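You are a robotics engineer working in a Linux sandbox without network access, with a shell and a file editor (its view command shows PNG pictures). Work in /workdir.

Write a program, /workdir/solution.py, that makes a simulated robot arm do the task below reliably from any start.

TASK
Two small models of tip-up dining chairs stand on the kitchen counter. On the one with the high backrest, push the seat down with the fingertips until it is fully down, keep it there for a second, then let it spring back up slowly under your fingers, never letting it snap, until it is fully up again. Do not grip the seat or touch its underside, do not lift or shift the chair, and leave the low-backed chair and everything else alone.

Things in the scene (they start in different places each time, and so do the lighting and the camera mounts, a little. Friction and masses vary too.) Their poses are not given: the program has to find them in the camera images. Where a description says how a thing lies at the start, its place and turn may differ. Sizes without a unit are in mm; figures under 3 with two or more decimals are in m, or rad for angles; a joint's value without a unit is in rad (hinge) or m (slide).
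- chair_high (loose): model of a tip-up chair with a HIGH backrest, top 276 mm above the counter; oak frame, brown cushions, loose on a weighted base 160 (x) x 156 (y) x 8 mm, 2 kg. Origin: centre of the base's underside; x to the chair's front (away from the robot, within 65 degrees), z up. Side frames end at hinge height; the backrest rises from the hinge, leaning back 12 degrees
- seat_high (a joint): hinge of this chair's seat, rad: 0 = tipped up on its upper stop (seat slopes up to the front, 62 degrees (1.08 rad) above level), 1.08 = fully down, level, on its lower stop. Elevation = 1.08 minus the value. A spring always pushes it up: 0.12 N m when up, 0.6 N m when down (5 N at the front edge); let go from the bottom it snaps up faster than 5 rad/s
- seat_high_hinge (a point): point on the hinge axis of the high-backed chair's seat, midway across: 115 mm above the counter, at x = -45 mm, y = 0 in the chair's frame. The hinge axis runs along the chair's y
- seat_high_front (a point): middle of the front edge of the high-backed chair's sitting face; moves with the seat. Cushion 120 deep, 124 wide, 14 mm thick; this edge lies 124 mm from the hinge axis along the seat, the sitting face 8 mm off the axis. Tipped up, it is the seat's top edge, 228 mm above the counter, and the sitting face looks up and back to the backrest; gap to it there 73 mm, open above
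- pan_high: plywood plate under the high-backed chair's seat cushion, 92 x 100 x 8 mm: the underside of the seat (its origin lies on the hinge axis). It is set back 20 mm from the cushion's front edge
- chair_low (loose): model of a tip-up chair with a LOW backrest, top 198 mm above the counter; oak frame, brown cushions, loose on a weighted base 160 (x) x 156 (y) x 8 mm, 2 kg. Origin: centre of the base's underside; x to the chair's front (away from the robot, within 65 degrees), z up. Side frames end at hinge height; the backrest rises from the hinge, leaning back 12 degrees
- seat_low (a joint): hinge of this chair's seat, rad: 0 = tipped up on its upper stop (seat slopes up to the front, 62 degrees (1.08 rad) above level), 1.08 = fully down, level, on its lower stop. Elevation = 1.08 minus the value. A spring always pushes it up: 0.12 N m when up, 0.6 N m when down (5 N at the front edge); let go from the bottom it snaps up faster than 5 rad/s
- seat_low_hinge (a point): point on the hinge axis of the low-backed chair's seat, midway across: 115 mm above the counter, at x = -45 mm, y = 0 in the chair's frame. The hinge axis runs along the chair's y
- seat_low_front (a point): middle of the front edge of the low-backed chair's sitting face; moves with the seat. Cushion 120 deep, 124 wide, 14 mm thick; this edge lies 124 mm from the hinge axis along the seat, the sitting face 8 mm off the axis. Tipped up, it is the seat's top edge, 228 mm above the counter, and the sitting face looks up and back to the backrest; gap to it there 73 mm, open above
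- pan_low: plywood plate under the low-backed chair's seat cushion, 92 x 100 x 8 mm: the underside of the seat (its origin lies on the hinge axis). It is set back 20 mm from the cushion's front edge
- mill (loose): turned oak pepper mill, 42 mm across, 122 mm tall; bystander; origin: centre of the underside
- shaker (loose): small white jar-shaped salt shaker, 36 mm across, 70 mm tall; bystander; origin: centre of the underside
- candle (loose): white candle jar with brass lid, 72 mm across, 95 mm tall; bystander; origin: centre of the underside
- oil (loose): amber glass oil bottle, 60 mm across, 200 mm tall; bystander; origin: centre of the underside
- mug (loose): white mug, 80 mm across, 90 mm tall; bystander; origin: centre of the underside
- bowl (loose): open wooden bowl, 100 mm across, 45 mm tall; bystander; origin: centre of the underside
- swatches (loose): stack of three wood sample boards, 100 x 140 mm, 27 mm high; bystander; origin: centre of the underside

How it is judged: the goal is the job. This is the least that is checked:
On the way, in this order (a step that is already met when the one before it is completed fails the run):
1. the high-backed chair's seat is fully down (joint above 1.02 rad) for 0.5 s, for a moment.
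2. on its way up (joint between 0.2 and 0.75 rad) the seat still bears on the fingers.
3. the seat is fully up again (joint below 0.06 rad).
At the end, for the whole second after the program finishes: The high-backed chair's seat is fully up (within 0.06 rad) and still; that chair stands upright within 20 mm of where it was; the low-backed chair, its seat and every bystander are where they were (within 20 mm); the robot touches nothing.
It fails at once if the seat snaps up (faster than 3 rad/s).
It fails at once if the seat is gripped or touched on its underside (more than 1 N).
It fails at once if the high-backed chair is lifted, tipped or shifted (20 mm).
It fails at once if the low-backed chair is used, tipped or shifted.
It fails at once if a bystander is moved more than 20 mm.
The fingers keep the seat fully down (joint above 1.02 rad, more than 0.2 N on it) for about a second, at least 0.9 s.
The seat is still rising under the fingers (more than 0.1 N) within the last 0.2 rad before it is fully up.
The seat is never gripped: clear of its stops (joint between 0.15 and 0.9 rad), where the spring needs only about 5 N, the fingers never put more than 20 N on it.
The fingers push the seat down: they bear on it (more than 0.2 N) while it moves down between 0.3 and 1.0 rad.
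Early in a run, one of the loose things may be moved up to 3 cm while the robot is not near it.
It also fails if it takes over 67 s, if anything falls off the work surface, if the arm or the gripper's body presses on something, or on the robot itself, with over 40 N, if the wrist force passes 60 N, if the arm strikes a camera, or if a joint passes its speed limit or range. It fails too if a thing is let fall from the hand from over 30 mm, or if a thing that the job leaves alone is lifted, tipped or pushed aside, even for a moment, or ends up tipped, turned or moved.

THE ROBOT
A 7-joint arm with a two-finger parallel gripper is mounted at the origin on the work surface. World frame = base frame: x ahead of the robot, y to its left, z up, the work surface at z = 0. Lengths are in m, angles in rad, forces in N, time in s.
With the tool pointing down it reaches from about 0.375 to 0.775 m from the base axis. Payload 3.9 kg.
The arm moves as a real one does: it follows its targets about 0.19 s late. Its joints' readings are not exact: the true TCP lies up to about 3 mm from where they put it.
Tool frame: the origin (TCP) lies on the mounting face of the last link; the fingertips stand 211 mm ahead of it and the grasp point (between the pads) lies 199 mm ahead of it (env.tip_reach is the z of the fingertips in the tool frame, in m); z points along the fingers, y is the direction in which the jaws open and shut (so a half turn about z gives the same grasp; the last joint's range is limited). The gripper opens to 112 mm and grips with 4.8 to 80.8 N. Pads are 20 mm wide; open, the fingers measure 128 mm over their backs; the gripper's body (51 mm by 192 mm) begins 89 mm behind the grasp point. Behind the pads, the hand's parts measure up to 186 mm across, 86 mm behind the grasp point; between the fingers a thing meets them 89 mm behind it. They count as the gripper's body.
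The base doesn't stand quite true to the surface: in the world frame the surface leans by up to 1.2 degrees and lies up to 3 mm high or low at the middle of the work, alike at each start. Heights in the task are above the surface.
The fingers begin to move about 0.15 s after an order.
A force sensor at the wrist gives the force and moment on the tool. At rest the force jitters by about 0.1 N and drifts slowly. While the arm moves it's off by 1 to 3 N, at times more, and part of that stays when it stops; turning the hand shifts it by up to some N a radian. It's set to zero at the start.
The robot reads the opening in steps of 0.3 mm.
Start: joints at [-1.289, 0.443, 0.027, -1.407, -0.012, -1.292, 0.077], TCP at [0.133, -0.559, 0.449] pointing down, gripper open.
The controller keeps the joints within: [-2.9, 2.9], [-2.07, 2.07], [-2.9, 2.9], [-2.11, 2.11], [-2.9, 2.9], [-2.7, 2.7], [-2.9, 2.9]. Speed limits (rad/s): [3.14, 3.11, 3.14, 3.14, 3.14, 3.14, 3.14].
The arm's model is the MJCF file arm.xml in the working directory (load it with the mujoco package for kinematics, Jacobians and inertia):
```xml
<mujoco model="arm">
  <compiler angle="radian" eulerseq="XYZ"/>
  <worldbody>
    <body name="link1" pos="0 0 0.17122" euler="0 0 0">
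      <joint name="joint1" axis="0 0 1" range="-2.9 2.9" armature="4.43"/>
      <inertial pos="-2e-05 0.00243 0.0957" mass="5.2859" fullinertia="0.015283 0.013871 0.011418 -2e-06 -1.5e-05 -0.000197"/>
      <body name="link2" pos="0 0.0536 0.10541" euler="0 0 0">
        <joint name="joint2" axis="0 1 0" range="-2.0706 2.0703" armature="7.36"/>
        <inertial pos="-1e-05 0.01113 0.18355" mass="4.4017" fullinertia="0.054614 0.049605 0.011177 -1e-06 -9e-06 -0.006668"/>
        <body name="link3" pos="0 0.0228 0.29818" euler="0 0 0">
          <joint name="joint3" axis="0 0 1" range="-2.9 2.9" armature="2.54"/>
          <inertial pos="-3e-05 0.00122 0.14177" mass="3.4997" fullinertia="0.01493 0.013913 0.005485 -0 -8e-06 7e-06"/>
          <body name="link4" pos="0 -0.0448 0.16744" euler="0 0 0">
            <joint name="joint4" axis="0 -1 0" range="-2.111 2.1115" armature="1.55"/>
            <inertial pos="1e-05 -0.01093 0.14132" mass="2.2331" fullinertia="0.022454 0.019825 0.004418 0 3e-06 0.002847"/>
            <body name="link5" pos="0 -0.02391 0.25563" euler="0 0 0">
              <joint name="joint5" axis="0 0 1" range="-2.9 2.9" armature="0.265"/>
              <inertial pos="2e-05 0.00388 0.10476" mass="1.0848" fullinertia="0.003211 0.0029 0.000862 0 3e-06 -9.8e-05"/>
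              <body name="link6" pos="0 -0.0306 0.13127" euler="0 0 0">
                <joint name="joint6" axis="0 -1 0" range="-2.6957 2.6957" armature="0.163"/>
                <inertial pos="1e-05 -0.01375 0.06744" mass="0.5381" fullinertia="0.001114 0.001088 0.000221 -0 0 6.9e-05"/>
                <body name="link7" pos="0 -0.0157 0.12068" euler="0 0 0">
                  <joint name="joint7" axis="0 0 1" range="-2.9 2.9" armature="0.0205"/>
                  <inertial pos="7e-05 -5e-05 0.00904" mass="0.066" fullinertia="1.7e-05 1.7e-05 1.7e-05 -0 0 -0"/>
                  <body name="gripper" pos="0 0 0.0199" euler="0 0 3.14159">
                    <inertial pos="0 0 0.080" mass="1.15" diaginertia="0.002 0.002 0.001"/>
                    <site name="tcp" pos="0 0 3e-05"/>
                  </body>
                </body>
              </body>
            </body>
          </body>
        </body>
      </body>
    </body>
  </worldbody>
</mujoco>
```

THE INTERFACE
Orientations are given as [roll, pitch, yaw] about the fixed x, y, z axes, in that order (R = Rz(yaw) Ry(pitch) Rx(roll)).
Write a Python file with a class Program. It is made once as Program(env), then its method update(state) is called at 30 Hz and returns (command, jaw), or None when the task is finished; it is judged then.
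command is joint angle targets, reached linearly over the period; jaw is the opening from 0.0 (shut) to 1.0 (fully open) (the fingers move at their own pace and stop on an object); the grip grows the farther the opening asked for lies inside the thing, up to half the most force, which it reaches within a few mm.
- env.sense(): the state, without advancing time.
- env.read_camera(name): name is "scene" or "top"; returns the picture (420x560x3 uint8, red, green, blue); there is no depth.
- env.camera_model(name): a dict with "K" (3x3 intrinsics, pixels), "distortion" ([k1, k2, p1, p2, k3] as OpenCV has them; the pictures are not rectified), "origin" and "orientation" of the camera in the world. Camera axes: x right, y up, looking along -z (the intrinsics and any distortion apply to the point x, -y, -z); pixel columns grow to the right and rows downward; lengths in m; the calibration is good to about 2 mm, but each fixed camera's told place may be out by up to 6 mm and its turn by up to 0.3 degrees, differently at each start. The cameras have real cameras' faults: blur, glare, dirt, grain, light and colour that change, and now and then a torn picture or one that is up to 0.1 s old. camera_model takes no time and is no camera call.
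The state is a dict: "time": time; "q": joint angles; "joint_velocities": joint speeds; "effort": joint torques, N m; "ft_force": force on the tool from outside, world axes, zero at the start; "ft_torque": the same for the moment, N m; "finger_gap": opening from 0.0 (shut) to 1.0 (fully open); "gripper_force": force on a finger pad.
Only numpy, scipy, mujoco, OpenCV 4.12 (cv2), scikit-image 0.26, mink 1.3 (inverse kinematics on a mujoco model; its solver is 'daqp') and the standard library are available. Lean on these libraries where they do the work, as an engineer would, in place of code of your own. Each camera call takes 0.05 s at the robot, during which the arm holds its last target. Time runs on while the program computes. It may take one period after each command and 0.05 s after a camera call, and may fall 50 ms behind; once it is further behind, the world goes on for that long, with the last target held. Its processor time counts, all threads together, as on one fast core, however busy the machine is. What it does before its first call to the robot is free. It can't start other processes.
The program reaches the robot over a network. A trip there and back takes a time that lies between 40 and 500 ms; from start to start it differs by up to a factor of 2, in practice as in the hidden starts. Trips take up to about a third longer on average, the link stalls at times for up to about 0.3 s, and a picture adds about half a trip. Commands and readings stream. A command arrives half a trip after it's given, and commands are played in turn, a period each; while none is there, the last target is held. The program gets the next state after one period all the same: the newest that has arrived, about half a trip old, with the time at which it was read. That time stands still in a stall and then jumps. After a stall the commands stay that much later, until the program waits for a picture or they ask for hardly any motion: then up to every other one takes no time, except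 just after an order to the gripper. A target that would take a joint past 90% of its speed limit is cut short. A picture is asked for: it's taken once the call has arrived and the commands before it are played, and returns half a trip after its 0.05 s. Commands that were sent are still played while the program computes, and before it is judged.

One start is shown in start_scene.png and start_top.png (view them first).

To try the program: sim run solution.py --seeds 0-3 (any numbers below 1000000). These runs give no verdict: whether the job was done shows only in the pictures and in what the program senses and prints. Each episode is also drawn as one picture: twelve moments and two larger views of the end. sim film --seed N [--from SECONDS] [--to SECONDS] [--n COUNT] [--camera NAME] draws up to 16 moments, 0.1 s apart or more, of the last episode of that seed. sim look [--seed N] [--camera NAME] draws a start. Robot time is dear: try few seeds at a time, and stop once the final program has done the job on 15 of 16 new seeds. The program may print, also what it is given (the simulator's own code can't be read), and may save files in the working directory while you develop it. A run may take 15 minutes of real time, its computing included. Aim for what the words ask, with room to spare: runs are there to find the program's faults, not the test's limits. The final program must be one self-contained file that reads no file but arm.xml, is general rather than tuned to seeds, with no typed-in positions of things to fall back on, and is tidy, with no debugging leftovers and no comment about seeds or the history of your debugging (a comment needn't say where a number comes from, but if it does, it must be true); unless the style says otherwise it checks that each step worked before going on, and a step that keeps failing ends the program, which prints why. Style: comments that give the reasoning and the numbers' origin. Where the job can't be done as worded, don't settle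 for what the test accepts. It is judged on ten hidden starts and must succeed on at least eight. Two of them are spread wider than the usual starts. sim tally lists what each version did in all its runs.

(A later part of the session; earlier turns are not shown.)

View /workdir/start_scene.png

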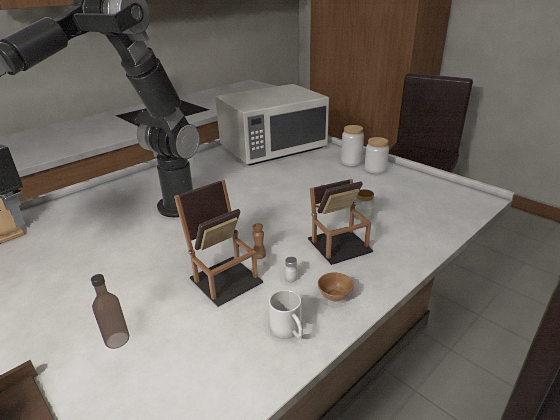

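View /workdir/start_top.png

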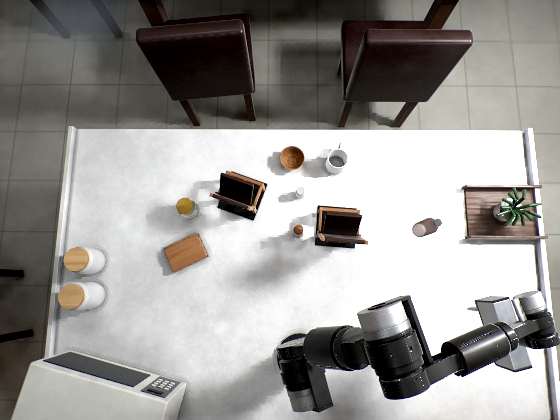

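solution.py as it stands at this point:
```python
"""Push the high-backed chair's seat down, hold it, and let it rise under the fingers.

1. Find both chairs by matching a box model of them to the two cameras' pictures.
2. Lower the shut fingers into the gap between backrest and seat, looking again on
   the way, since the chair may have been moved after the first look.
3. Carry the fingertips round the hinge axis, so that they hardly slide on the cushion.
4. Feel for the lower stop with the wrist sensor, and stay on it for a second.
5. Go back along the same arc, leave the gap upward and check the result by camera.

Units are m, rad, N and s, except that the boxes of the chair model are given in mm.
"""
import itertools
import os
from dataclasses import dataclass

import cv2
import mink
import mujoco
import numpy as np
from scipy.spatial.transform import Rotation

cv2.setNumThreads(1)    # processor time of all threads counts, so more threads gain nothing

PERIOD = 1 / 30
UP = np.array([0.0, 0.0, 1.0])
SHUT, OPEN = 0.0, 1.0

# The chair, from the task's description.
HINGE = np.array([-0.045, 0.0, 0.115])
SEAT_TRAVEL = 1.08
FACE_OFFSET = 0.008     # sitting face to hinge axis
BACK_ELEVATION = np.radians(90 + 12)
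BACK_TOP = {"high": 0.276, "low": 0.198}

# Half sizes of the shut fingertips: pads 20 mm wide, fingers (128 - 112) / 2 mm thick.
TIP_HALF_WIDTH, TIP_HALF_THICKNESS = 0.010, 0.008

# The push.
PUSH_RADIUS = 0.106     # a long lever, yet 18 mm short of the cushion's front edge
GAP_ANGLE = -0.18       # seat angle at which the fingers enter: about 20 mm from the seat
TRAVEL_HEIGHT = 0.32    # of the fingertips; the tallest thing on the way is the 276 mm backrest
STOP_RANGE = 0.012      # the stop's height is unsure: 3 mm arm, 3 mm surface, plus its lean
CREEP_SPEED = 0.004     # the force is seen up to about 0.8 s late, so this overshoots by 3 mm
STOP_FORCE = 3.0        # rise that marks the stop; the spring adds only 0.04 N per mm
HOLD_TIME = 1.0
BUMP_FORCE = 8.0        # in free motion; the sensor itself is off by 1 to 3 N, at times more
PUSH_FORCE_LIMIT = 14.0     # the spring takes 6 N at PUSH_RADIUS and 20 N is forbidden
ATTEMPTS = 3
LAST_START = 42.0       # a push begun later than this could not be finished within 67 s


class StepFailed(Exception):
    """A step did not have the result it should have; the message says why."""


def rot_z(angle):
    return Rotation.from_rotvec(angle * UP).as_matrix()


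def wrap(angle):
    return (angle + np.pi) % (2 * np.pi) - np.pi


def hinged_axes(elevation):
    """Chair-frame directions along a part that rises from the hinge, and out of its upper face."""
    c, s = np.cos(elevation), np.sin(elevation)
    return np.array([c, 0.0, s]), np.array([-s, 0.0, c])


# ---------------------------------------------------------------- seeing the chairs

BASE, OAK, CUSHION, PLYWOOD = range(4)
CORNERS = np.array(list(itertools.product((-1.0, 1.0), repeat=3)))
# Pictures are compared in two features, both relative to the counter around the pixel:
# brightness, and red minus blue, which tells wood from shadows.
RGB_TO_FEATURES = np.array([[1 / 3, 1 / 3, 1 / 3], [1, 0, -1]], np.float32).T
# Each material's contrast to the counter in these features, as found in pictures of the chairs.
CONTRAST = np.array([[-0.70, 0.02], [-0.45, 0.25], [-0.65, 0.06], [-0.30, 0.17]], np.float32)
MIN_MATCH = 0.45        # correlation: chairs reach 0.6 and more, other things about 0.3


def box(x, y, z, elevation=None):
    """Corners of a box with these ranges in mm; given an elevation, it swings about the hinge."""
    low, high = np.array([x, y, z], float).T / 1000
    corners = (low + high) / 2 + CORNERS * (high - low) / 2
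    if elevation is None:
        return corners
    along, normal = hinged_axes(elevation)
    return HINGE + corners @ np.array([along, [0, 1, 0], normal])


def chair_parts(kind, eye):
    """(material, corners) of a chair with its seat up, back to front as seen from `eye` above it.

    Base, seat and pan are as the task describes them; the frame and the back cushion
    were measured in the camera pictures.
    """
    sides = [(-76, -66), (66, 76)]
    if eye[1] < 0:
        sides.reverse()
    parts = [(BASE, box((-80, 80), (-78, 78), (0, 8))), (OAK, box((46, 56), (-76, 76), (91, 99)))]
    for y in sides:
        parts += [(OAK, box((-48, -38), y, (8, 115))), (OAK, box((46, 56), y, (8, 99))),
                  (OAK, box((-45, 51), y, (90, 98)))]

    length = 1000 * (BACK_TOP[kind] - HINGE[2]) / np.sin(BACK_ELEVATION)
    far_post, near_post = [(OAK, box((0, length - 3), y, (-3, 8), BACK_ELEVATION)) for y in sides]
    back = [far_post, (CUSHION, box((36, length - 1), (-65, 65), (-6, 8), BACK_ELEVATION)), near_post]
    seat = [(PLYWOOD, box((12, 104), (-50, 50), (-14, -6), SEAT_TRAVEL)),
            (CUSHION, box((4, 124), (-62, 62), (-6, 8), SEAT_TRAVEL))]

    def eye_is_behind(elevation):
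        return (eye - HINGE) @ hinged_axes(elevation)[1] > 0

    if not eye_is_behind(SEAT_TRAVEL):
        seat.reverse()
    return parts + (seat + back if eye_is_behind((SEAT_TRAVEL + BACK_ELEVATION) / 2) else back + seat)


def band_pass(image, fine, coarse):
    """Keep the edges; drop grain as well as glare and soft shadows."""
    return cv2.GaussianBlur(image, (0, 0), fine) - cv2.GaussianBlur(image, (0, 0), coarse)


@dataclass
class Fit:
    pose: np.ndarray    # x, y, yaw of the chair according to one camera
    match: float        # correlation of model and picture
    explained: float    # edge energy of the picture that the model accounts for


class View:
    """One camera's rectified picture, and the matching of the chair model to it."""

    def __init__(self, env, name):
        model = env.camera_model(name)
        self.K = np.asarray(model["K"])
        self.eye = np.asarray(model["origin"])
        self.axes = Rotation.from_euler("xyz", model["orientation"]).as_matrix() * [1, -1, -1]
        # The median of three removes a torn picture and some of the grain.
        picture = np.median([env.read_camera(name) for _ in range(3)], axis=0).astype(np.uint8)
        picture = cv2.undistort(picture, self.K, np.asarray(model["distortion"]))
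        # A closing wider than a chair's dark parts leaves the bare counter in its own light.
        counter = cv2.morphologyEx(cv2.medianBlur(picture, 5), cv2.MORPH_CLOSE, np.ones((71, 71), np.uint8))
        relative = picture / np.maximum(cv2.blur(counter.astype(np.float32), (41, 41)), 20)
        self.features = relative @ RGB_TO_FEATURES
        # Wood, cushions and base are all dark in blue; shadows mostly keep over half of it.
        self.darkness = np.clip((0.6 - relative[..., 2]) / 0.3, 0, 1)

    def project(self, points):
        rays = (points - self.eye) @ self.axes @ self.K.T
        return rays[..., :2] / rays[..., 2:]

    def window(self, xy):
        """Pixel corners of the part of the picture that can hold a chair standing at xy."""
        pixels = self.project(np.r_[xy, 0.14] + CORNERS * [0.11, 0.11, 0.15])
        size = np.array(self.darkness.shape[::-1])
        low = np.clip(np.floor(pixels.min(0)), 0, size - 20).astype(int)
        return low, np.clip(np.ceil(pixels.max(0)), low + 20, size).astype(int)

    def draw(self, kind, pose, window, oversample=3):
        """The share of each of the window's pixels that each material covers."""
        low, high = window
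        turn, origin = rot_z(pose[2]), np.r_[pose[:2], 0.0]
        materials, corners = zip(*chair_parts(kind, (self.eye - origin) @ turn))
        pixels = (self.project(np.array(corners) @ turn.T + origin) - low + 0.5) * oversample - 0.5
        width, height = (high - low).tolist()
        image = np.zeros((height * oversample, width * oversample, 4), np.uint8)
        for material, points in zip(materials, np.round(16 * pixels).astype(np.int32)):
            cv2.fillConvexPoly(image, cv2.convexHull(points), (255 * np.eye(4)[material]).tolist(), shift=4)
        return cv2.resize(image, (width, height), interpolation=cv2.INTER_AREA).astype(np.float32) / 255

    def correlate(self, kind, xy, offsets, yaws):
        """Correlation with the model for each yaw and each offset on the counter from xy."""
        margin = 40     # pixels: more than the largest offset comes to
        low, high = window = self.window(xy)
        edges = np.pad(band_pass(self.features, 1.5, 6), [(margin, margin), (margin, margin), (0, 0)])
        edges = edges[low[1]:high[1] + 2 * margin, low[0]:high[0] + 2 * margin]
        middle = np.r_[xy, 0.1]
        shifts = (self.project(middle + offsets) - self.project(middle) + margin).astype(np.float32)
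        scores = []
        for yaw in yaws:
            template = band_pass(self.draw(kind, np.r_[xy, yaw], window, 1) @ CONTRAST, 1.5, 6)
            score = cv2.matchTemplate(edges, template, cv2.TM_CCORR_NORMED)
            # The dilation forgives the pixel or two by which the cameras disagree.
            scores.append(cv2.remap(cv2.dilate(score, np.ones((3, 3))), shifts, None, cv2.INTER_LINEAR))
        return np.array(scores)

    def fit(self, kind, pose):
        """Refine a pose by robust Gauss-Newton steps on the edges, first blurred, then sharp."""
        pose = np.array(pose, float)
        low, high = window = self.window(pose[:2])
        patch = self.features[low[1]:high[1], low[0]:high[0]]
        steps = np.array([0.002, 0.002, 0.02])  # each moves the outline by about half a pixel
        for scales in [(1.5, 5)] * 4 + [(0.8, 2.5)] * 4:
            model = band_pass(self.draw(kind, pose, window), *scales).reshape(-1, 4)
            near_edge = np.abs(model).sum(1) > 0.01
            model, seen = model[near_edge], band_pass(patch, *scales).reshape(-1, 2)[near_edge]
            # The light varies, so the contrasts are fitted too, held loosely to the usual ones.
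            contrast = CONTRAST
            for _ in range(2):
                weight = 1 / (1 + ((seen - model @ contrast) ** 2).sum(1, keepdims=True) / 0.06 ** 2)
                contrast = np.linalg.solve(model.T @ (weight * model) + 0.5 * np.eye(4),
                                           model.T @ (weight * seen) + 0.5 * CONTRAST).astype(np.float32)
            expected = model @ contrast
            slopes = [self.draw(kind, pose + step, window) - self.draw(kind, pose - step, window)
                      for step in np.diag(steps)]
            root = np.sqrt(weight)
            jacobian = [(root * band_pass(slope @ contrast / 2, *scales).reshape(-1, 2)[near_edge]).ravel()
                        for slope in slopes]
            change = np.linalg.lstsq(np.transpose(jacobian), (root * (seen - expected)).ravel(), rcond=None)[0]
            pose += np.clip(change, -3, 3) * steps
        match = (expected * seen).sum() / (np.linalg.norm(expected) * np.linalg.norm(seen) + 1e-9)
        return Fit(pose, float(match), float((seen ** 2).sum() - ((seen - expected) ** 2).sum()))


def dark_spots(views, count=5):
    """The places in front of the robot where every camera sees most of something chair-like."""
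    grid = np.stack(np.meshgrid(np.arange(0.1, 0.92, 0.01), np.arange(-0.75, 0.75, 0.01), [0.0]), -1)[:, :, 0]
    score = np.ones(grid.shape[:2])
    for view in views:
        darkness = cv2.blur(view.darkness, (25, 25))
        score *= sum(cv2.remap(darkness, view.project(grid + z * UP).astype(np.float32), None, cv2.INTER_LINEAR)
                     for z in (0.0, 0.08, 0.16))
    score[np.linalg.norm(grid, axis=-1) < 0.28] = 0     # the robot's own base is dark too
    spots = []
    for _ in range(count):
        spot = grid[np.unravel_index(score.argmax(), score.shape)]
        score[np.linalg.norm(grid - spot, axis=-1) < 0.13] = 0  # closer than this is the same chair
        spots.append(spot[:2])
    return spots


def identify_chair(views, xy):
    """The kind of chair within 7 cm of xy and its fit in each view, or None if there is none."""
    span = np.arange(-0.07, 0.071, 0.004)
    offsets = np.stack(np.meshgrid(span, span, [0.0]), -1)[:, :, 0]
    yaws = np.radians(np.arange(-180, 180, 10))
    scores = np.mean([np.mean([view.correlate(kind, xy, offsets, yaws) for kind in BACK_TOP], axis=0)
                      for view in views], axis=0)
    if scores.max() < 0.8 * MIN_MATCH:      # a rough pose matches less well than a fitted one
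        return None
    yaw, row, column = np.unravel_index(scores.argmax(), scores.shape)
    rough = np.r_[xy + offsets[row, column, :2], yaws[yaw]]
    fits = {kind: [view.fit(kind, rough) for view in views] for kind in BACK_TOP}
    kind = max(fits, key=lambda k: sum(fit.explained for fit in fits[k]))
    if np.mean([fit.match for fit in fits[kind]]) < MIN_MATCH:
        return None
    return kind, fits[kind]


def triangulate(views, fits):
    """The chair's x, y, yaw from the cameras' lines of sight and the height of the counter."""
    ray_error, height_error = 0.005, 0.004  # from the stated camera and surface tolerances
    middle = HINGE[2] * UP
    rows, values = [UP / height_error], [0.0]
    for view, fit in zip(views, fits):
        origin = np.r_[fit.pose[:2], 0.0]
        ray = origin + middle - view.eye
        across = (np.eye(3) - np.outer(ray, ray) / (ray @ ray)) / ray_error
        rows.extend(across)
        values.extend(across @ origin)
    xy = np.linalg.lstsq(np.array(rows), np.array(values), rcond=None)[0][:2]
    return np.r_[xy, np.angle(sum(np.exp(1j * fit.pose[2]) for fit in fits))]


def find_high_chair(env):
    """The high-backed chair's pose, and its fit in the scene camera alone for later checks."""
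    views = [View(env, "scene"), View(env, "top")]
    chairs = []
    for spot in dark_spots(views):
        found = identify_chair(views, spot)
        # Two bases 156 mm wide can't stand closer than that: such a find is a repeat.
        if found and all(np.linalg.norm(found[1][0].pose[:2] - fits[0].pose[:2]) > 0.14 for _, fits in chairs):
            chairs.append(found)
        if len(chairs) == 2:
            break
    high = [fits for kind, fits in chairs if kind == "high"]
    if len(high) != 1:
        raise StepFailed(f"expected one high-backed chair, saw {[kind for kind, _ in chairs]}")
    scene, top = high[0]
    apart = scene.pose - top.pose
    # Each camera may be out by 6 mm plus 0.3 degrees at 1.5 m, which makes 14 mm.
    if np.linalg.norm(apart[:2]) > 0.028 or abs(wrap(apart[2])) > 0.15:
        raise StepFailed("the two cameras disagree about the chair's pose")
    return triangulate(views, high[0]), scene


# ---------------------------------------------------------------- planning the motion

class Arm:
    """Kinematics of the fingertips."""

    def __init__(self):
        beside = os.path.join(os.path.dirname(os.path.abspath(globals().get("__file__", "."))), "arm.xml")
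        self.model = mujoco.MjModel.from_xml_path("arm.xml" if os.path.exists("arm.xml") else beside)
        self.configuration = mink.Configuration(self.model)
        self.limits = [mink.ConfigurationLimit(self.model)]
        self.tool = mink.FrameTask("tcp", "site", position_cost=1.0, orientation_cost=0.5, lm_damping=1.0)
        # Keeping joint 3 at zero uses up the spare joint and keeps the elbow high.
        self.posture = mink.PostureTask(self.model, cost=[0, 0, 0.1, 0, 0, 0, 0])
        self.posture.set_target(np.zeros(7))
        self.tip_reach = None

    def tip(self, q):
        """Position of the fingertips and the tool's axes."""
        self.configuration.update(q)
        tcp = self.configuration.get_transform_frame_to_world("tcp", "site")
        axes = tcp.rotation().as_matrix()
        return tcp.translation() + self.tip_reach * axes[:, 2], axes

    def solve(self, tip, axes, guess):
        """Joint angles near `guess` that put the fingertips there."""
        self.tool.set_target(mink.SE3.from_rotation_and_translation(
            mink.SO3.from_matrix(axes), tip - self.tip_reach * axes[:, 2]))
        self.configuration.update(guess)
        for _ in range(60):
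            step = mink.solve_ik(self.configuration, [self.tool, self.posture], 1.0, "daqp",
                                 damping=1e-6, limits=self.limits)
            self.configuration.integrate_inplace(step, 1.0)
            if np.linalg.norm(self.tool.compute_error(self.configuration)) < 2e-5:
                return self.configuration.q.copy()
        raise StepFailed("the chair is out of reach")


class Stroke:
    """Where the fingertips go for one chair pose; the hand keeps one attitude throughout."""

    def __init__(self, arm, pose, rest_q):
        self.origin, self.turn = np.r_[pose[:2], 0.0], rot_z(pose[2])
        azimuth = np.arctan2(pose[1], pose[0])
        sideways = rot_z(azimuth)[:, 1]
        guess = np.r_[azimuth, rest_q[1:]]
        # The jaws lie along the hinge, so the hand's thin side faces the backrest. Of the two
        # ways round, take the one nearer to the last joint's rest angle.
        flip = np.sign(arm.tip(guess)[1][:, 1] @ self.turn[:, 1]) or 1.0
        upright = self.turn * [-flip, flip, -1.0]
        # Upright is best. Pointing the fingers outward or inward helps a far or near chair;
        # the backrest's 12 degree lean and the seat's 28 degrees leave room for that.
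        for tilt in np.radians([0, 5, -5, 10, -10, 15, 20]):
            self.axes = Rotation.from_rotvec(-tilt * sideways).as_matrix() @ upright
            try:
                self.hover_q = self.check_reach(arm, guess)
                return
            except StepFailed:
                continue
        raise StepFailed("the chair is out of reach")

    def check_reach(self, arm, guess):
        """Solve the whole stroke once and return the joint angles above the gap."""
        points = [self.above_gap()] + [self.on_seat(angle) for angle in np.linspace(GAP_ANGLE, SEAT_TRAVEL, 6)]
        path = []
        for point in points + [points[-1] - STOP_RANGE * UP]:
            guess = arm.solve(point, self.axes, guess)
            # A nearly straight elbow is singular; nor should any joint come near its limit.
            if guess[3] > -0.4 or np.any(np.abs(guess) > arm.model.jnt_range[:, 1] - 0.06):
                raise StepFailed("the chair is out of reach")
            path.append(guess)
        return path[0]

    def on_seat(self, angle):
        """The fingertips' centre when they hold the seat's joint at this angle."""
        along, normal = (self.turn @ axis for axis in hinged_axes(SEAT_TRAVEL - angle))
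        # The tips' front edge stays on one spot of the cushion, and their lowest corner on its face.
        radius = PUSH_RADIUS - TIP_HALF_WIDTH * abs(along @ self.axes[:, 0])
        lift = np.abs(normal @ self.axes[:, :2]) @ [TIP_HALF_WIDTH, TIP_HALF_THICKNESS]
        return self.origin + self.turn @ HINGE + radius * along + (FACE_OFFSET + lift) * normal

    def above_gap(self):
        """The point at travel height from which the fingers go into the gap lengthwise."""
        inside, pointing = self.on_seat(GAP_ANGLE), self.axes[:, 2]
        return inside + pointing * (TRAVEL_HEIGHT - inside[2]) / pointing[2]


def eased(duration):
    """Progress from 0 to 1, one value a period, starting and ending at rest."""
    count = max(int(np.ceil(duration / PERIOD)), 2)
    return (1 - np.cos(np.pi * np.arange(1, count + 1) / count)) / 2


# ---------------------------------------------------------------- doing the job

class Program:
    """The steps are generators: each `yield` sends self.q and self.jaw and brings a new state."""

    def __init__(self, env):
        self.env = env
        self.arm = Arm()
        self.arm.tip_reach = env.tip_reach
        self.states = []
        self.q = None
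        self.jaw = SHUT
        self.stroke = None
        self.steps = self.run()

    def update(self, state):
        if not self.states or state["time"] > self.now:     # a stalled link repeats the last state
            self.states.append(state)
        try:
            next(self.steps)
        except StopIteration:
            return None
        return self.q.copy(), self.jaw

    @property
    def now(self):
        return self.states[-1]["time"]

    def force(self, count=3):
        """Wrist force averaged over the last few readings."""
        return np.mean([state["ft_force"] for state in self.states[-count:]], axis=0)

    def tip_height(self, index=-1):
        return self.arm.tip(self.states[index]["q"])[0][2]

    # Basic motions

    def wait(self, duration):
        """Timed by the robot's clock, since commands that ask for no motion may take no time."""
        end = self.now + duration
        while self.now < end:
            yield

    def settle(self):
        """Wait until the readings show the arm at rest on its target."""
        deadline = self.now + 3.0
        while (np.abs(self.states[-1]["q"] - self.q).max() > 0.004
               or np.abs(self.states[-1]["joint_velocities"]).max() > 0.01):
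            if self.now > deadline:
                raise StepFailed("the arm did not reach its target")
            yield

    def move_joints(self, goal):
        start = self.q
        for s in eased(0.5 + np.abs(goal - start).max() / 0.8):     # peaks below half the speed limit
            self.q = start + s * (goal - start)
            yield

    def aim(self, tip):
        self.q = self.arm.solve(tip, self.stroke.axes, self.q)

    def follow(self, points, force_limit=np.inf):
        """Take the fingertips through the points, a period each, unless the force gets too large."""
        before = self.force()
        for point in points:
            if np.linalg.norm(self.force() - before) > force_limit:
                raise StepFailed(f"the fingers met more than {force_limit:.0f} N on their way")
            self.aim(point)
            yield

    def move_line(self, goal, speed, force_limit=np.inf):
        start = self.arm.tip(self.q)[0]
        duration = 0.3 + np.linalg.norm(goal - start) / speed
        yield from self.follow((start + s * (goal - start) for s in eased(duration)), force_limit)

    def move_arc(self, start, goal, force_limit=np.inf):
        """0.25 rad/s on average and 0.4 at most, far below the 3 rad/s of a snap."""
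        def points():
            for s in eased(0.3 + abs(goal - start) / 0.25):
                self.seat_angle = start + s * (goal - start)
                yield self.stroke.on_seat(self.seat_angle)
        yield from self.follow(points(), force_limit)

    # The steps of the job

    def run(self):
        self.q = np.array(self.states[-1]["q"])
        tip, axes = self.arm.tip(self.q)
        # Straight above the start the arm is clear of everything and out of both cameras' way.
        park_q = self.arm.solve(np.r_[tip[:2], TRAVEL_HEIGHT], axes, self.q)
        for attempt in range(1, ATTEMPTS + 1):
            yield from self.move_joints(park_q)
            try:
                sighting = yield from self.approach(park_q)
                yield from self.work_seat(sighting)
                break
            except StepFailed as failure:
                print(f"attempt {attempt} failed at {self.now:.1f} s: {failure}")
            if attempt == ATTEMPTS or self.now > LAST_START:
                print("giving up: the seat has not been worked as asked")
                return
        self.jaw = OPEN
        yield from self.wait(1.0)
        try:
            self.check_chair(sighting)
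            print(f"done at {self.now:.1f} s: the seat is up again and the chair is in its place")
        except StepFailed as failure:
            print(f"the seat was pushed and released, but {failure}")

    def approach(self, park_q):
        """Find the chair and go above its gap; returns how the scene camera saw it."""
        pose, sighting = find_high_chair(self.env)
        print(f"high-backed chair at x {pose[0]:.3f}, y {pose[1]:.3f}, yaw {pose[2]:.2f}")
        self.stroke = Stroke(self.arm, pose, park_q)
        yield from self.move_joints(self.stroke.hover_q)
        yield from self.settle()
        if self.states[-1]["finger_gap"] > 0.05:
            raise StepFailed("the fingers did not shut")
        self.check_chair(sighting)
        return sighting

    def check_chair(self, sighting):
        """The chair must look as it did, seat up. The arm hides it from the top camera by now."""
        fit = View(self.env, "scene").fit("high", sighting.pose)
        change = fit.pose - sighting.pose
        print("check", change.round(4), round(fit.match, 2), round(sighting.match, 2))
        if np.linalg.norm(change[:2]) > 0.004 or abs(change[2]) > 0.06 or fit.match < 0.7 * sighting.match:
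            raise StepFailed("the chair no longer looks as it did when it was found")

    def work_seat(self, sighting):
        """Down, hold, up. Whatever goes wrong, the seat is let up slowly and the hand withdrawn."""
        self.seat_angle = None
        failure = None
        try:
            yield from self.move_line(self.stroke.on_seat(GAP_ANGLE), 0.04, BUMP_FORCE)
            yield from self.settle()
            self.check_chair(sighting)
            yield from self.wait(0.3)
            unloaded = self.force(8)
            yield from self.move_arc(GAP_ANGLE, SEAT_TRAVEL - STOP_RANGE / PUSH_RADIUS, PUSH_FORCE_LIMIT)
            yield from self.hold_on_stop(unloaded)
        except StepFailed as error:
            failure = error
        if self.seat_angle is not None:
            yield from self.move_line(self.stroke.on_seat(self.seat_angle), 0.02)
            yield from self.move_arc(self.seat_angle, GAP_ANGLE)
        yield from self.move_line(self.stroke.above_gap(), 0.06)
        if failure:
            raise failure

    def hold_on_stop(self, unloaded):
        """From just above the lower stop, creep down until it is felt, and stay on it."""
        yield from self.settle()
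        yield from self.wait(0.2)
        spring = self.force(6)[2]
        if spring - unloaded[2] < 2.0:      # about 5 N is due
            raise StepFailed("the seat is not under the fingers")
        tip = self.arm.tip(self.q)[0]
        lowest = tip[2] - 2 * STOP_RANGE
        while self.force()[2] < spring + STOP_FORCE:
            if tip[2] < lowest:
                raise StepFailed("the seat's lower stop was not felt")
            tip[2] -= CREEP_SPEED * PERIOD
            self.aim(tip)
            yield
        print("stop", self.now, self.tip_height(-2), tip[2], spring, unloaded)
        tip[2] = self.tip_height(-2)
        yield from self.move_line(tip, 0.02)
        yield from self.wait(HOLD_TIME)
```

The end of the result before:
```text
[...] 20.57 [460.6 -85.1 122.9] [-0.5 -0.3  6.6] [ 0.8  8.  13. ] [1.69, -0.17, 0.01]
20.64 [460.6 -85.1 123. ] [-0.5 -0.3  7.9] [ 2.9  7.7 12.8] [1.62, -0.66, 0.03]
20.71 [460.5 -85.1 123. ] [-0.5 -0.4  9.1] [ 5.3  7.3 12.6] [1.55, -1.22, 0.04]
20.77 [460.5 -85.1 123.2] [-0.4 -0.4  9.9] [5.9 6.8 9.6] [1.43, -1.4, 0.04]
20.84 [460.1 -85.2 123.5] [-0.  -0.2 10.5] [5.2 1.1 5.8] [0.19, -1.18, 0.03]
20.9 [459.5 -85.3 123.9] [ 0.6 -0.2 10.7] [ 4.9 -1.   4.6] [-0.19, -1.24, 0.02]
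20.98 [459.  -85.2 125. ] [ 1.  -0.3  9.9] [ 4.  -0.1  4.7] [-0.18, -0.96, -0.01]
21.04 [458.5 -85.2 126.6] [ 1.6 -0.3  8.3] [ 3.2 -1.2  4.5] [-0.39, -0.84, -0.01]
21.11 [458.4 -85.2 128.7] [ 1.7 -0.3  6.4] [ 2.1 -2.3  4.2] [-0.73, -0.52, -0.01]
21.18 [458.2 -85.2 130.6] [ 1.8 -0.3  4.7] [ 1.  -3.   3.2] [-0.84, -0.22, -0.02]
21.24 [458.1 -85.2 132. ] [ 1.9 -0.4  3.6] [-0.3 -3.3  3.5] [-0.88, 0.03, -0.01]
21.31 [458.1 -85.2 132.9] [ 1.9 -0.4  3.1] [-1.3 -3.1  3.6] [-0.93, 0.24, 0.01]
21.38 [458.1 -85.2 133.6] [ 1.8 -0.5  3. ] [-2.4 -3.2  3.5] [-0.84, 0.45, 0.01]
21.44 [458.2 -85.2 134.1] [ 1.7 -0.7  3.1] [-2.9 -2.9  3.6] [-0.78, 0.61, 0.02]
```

```bash
cd /workdir; python - <<'E'
s=open('solution.py').read()
def rep(a,b):
    global s
    assert s.count(a)==1,a
    s=s.replace(a,b)
a=s.index("STOP_RANGE = "); b=s.index("ATTEMPTS = 3")
s=s[:a]+'''ARC_SPEED = 0.3         # rad/s, a tenth of what counts as a snap
# The lower stop's height is unsure by 3 mm (arm) + 3 mm (surface) + some 6 mm (its lean),
# which is 0.11 rad at PUSH_RADIUS. Searching deeper does no harm, so that end has more room.
CREEP_FROM, CREEP_TO = SEAT_TRAVEL - 0.11, SEAT_TRAVEL + 0.17
CREEP_SPEED = 0.04      # rad/s, or 4 mm/s: a force felt 0.7 s late costs 3 mm, about 13 N
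# Measured at that speed, the force rises by 18 N/s on the stop and drifts by 1 N/s before it.
STOP_RISE, STOP_WINDOW = 3.0, 0.5
# The arm's lag and the unloading keep the seat on its stop for at least another 0.3 s.
HOLD_TIME = 0.8
BUMP_FORCE = 8.0        # in free motion; the sensor itself is off by 1 to 3 N, at times more
PUSH_FORCE_LIMIT = 16.0     # the spring takes 6 N, friction about as much, and 20 N is forbidden
'''+s[b:]
a=s.index("def eased("); b=s.index("# ---------------------------------------------------------------- doing")
s=s[:a]+'''def ramped(start, goal, speed, ramp=0.4):
    """Values from start to goal, one a period: speeding up for `ramp` s, steady, slowing down."""
    steady = np.ones(max(int(np.ceil(np.abs(goal - start).max() / speed / PERIOD)), 1))
    progress = np.cumsum(np.convolve(steady, np.hanning(round(ramp / PERIOD) + 2)[1:-1]))
    return [start + share * (goal - start) for share in progress / progress[-1]]


'''+s[b:]
rep("np.linspace(GAP_ANGLE, SEAT_TRAVEL, 6)","np.linspace(GAP_ANGLE, CREEP_TO, 7)")
rep("for point in points + [points[-1] - STOP_RANGE * UP]:","for point in points:")
a=s.index("    def force(self"); b=s.index("    # Basic motions")
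s=s[:a]+'''    def force(self, ago=0.0):
        """Wrist force, averaged over the last three readings taken at least `ago` s back."""
        end = max(bisect.bisect_right(self.states, self.now - ago, key=lambda state: state["time"]), 1)
        return np.mean([state["ft_force"] for state in self.states[max(end - 3, 0):end]], axis=0)

'''+s[b:]
rep("import itertools","import bisect\nimport itertools")
a=s.index("    def move_joints"); b=s.index("    # The steps of the job")
s=s[:a]+'''    def move_joints(self, goal):
        for self.q in ramped(self.q, goal, 1.0, ramp=0.8):      # a third of the speed limit
            yield

    def guard(self, before, limit):
        if np.linalg.norm(self.force() - before) > limit:
            raise StepFailed(f"the fingers met more than {limit:.0f} N on their way")

    def move_line(self, goal, speed, force_limit=np.inf):
        before = self.force()
        for tip in ramped(self.arm.tip(self.q)[0], goal, speed):
            self.guard(before, force_limit)
            self.q = self.arm.solve(tip, self.stroke.axes, self.q)
            yield

    def aim_at_angle(self, angle):
        self.q = self.arm.solve(self.stroke.on_seat(angle), self.stroke.axes, self.q)
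        self.seat_angle = angle

    def move_arc(self, goal, force_limit=np.inf):
        before = self.force()
        for angle in ramped(self.seat_angle, goal, ARC_SPEED):
            self.guard(before, force_limit)
            self.aim_at_angle(angle)
            yield

'''+s[b:]
a=s.index("    def work_seat")
s=s[:a]+'''    def work_seat(self, sighting):
        """Down, hold, up. Whatever goes wrong, the seat is let up slowly and the hand withdrawn."""
        self.seat_angle = GAP_ANGLE
        failure = None
        try:
            yield from self.move_line(self.stroke.on_seat(GAP_ANGLE), 0.04, BUMP_FORCE)
            yield from self.settle()
            self.check_chair(sighting)
            yield from self.move_arc(CREEP_FROM, PUSH_FORCE_LIMIT)
            yield from self.settle()
            yield from self.hold_on_stop()
        except StepFailed as error:
            failure = error
        if self.seat_angle > GAP_ANGLE:
            # The arc ends beyond the upper stop, so the seat comes to rest before the fingers leave it.
            yield from self.move_arc(GAP_ANGLE)
        yield from self.move_line(self.stroke.above_gap(), 0.06)
        yield from self.settle()
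        if failure:
            raise failure

    def hold_on_stop(self):
        """From just above the lower stop, creep on until it is felt, and stay on it."""
        yield from self.wait(STOP_WINDOW)   # lets the sensor's error from the faster arc pass
        while self.seat_angle < CREEP_TO:
            spring = self.force(STOP_WINDOW)[2]
            if self.force()[2] < spring + STOP_RISE:
                self.aim_at_angle(self.seat_angle + CREEP_SPEED * PERIOD)
                yield
                continue
            # The target has run ahead of the delayed readings. Take that back but for 0.5 mm,
            # which keeps the seat pressed on its stop.
            height = self.arm.tip(self.states[-1]["q"])[0][2]
            ahead = height - self.arm.tip(self.q)[0][2]
            self.aim_at_angle(self.seat_angle - max(ahead - 0.0005, 0.0) / PUSH_RADIUS)
            yield from self.wait(HOLD_TIME)
            # A real stop still pushes back, which a jump in the sensor's reading would not.
            extra = self.force()[2] - spring
            if extra > STOP_RISE / 2:
                print(f"seat held on its lower stop: fingertips at z {height:.3f}, {extra:.1f} N beyond the spring")
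                return
        raise StepFailed("the seat's lower stop was not felt")
'''
rep("        self.stroke = None\n","        self.stroke = None\n        self.seat_angle = GAP_ANGLE     # where on the arc the fingers have been sent\n")
open('solution.py','w').write(s)
E
cat solution.py dev/tail.py > dev/logged.py; sim run dev/logged.py --seeds 2,3,6,7,8,9 || sim run dev/logged.py --seeds 6-11
```

```text
seed 2: ran (31.98 s, 1.9 s of it while the program computed)
  peaks (forces smoothed over 0.04 s; joint_speed as a share of its limit): {'wrist_N': 15.09, 'joint_speed': 0.32}
  printed:
    high-backed chair at x 0.542, y 0.150, yaw -0.97
    check [-0.      0.      0.0006] 0.86 0.85
    check [0.     0.     0.0002] 0.8 0.85
    seat held on its lower stop: fingertips at z 0.122, 9.4 N beyond the spring
    check [-0.      0.      0.0004] 0.86 0.85
    done at 29.8 s: the seat is up again and the chair is in its place
    /workdir/data/r10_5846.pkl
seed 3: ran (28.57 s, 1.59 s of it while the program computed)
  peaks (forces smoothed over 0.04 s; joint_speed as a share of its limit): {'wrist_N': 13.22, 'joint_speed': 0.31}
  printed:
    high-backed chair at x 0.556, y -0.314, yaw 0.38
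    check [-0.0001  0.     -0.0004] 0.75 0.75
    check [-0.      0.     -0.0015] 0.7 0.75
    seat held on its lower stop: fingertips at z 0.126, 6.8 N beyond the spring
    check [ 0.     -0.     -0.0007] 0.74 0.75
    done at 26.6 s: the seat is up again and the chair is in its place
    /workdir/data/r08_5847.pkl
seed 6: ran (31.79 s, 1.82 s of it while the program computed)
  peaks (forces smoothed over 0.04 s; joint_speed as a share of its limit): {'wrist_N': 14.73, 'joint_speed': 0.32}
  printed:
    high-backed chair at x 0.472, y 0.257, yaw -0.17
    check [-0.     -0.     -0.0003] 0.75 0.75
    check [-0.0001  0.0001  0.    ] 0.72 0.75
    seat held on its lower stop: fingertips at z 0.121, 8.6 N beyond the spring
    check [ 0.     -0.      0.0001] 0.75 0.75
    done at 29.8 s: the seat is up again and the chair is in its place
    /workdir/data/r11_5848.pkl
seed 7: ran (29.42 s, 1.62 s of it while the program computed)
  peaks (forces smoothed over 0.04 s; joint_speed as a share of its limit): {'wrist_N': 13.28, 'joint_speed': 0.31}
  printed:
    high-backed chair at x 0.507, y -0.164, yaw -0.30
    check [-0.      0.     -0.0004] 0.81 0.81
    check [ 0.0002 -0.     -0.0036] 0.74 0.81
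    seat held on its lower stop: fingertips at z 0.124, 7.1 N beyond the spring
    check [-0.0001  0.      0.    ] 0.81 0.81
    done at 27.4 s: the seat is up again and the chair is in its place
    /workdir/data/r09_5849.pkl
seed 8: ran (30.42 s, 1.33 s of it while the program computed)
  peaks (forces smoothed over 0.04 s; joint_speed as a share of its limit): {'wrist_N': 13.2, 'joint_speed': 0.32}
  printed:
    high-backed chair at x 0.566, y 0.215, yaw 0.48
    check [ 0.0007 -0.0008 -0.0003] 0.71 0.72
    check [ 0.0004 -0.0004 -0.0007] 0.71 0.72
    seat held on its lower stop: fingertips at z 0.121, 6.7 N beyond the spring
    check [ 0.0007 -0.0008  0.0002] 0.71 0.72
    done at 28.4 s: the seat is up again and the chair is in its place
    /workdir/data/r12_8568.pkl
seed 9: ran (29.23 s, 1.59 s of it while the program computed)
  peaks (forces smoothed over 0.04 s; joint_speed as a share of its limit): {'wrist_N': 12.61, 'joint_speed': 0.31}
  printed:
    high-backed chair at x 0.670, y -0.100, yaw 0.60
    check [-0.0003 -0.0002  0.0107] 0.73 0.69
    check [-0.0002 -0.0001  0.003 ] 0.67 0.69
    seat held on its lower stop: fingertips at z 0.124, 6.1 N beyond the spring
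    check [-0.0002 -0.0002  0.0085] 0.69 0.69
    done at 27.2 s: the seat is up again and the chair is in its place
    /workdir/data/r13_8592.pkl
seed 2 drawn, picture: /workdir/pics/film_14_2.png
seed 3 drawn, picture: /workdir/pics/film_14_3.png
seed 6 drawn, picture: /workdir/pics/film_14_6.png
seed 7 drawn, picture: /workdir/pics/film_14_7.png
seed 8 drawn, picture: /workdir/pics/film_14_8.png
seed 9 drawn, picture: /workdir/pics/film_14_9.png
6 run
```

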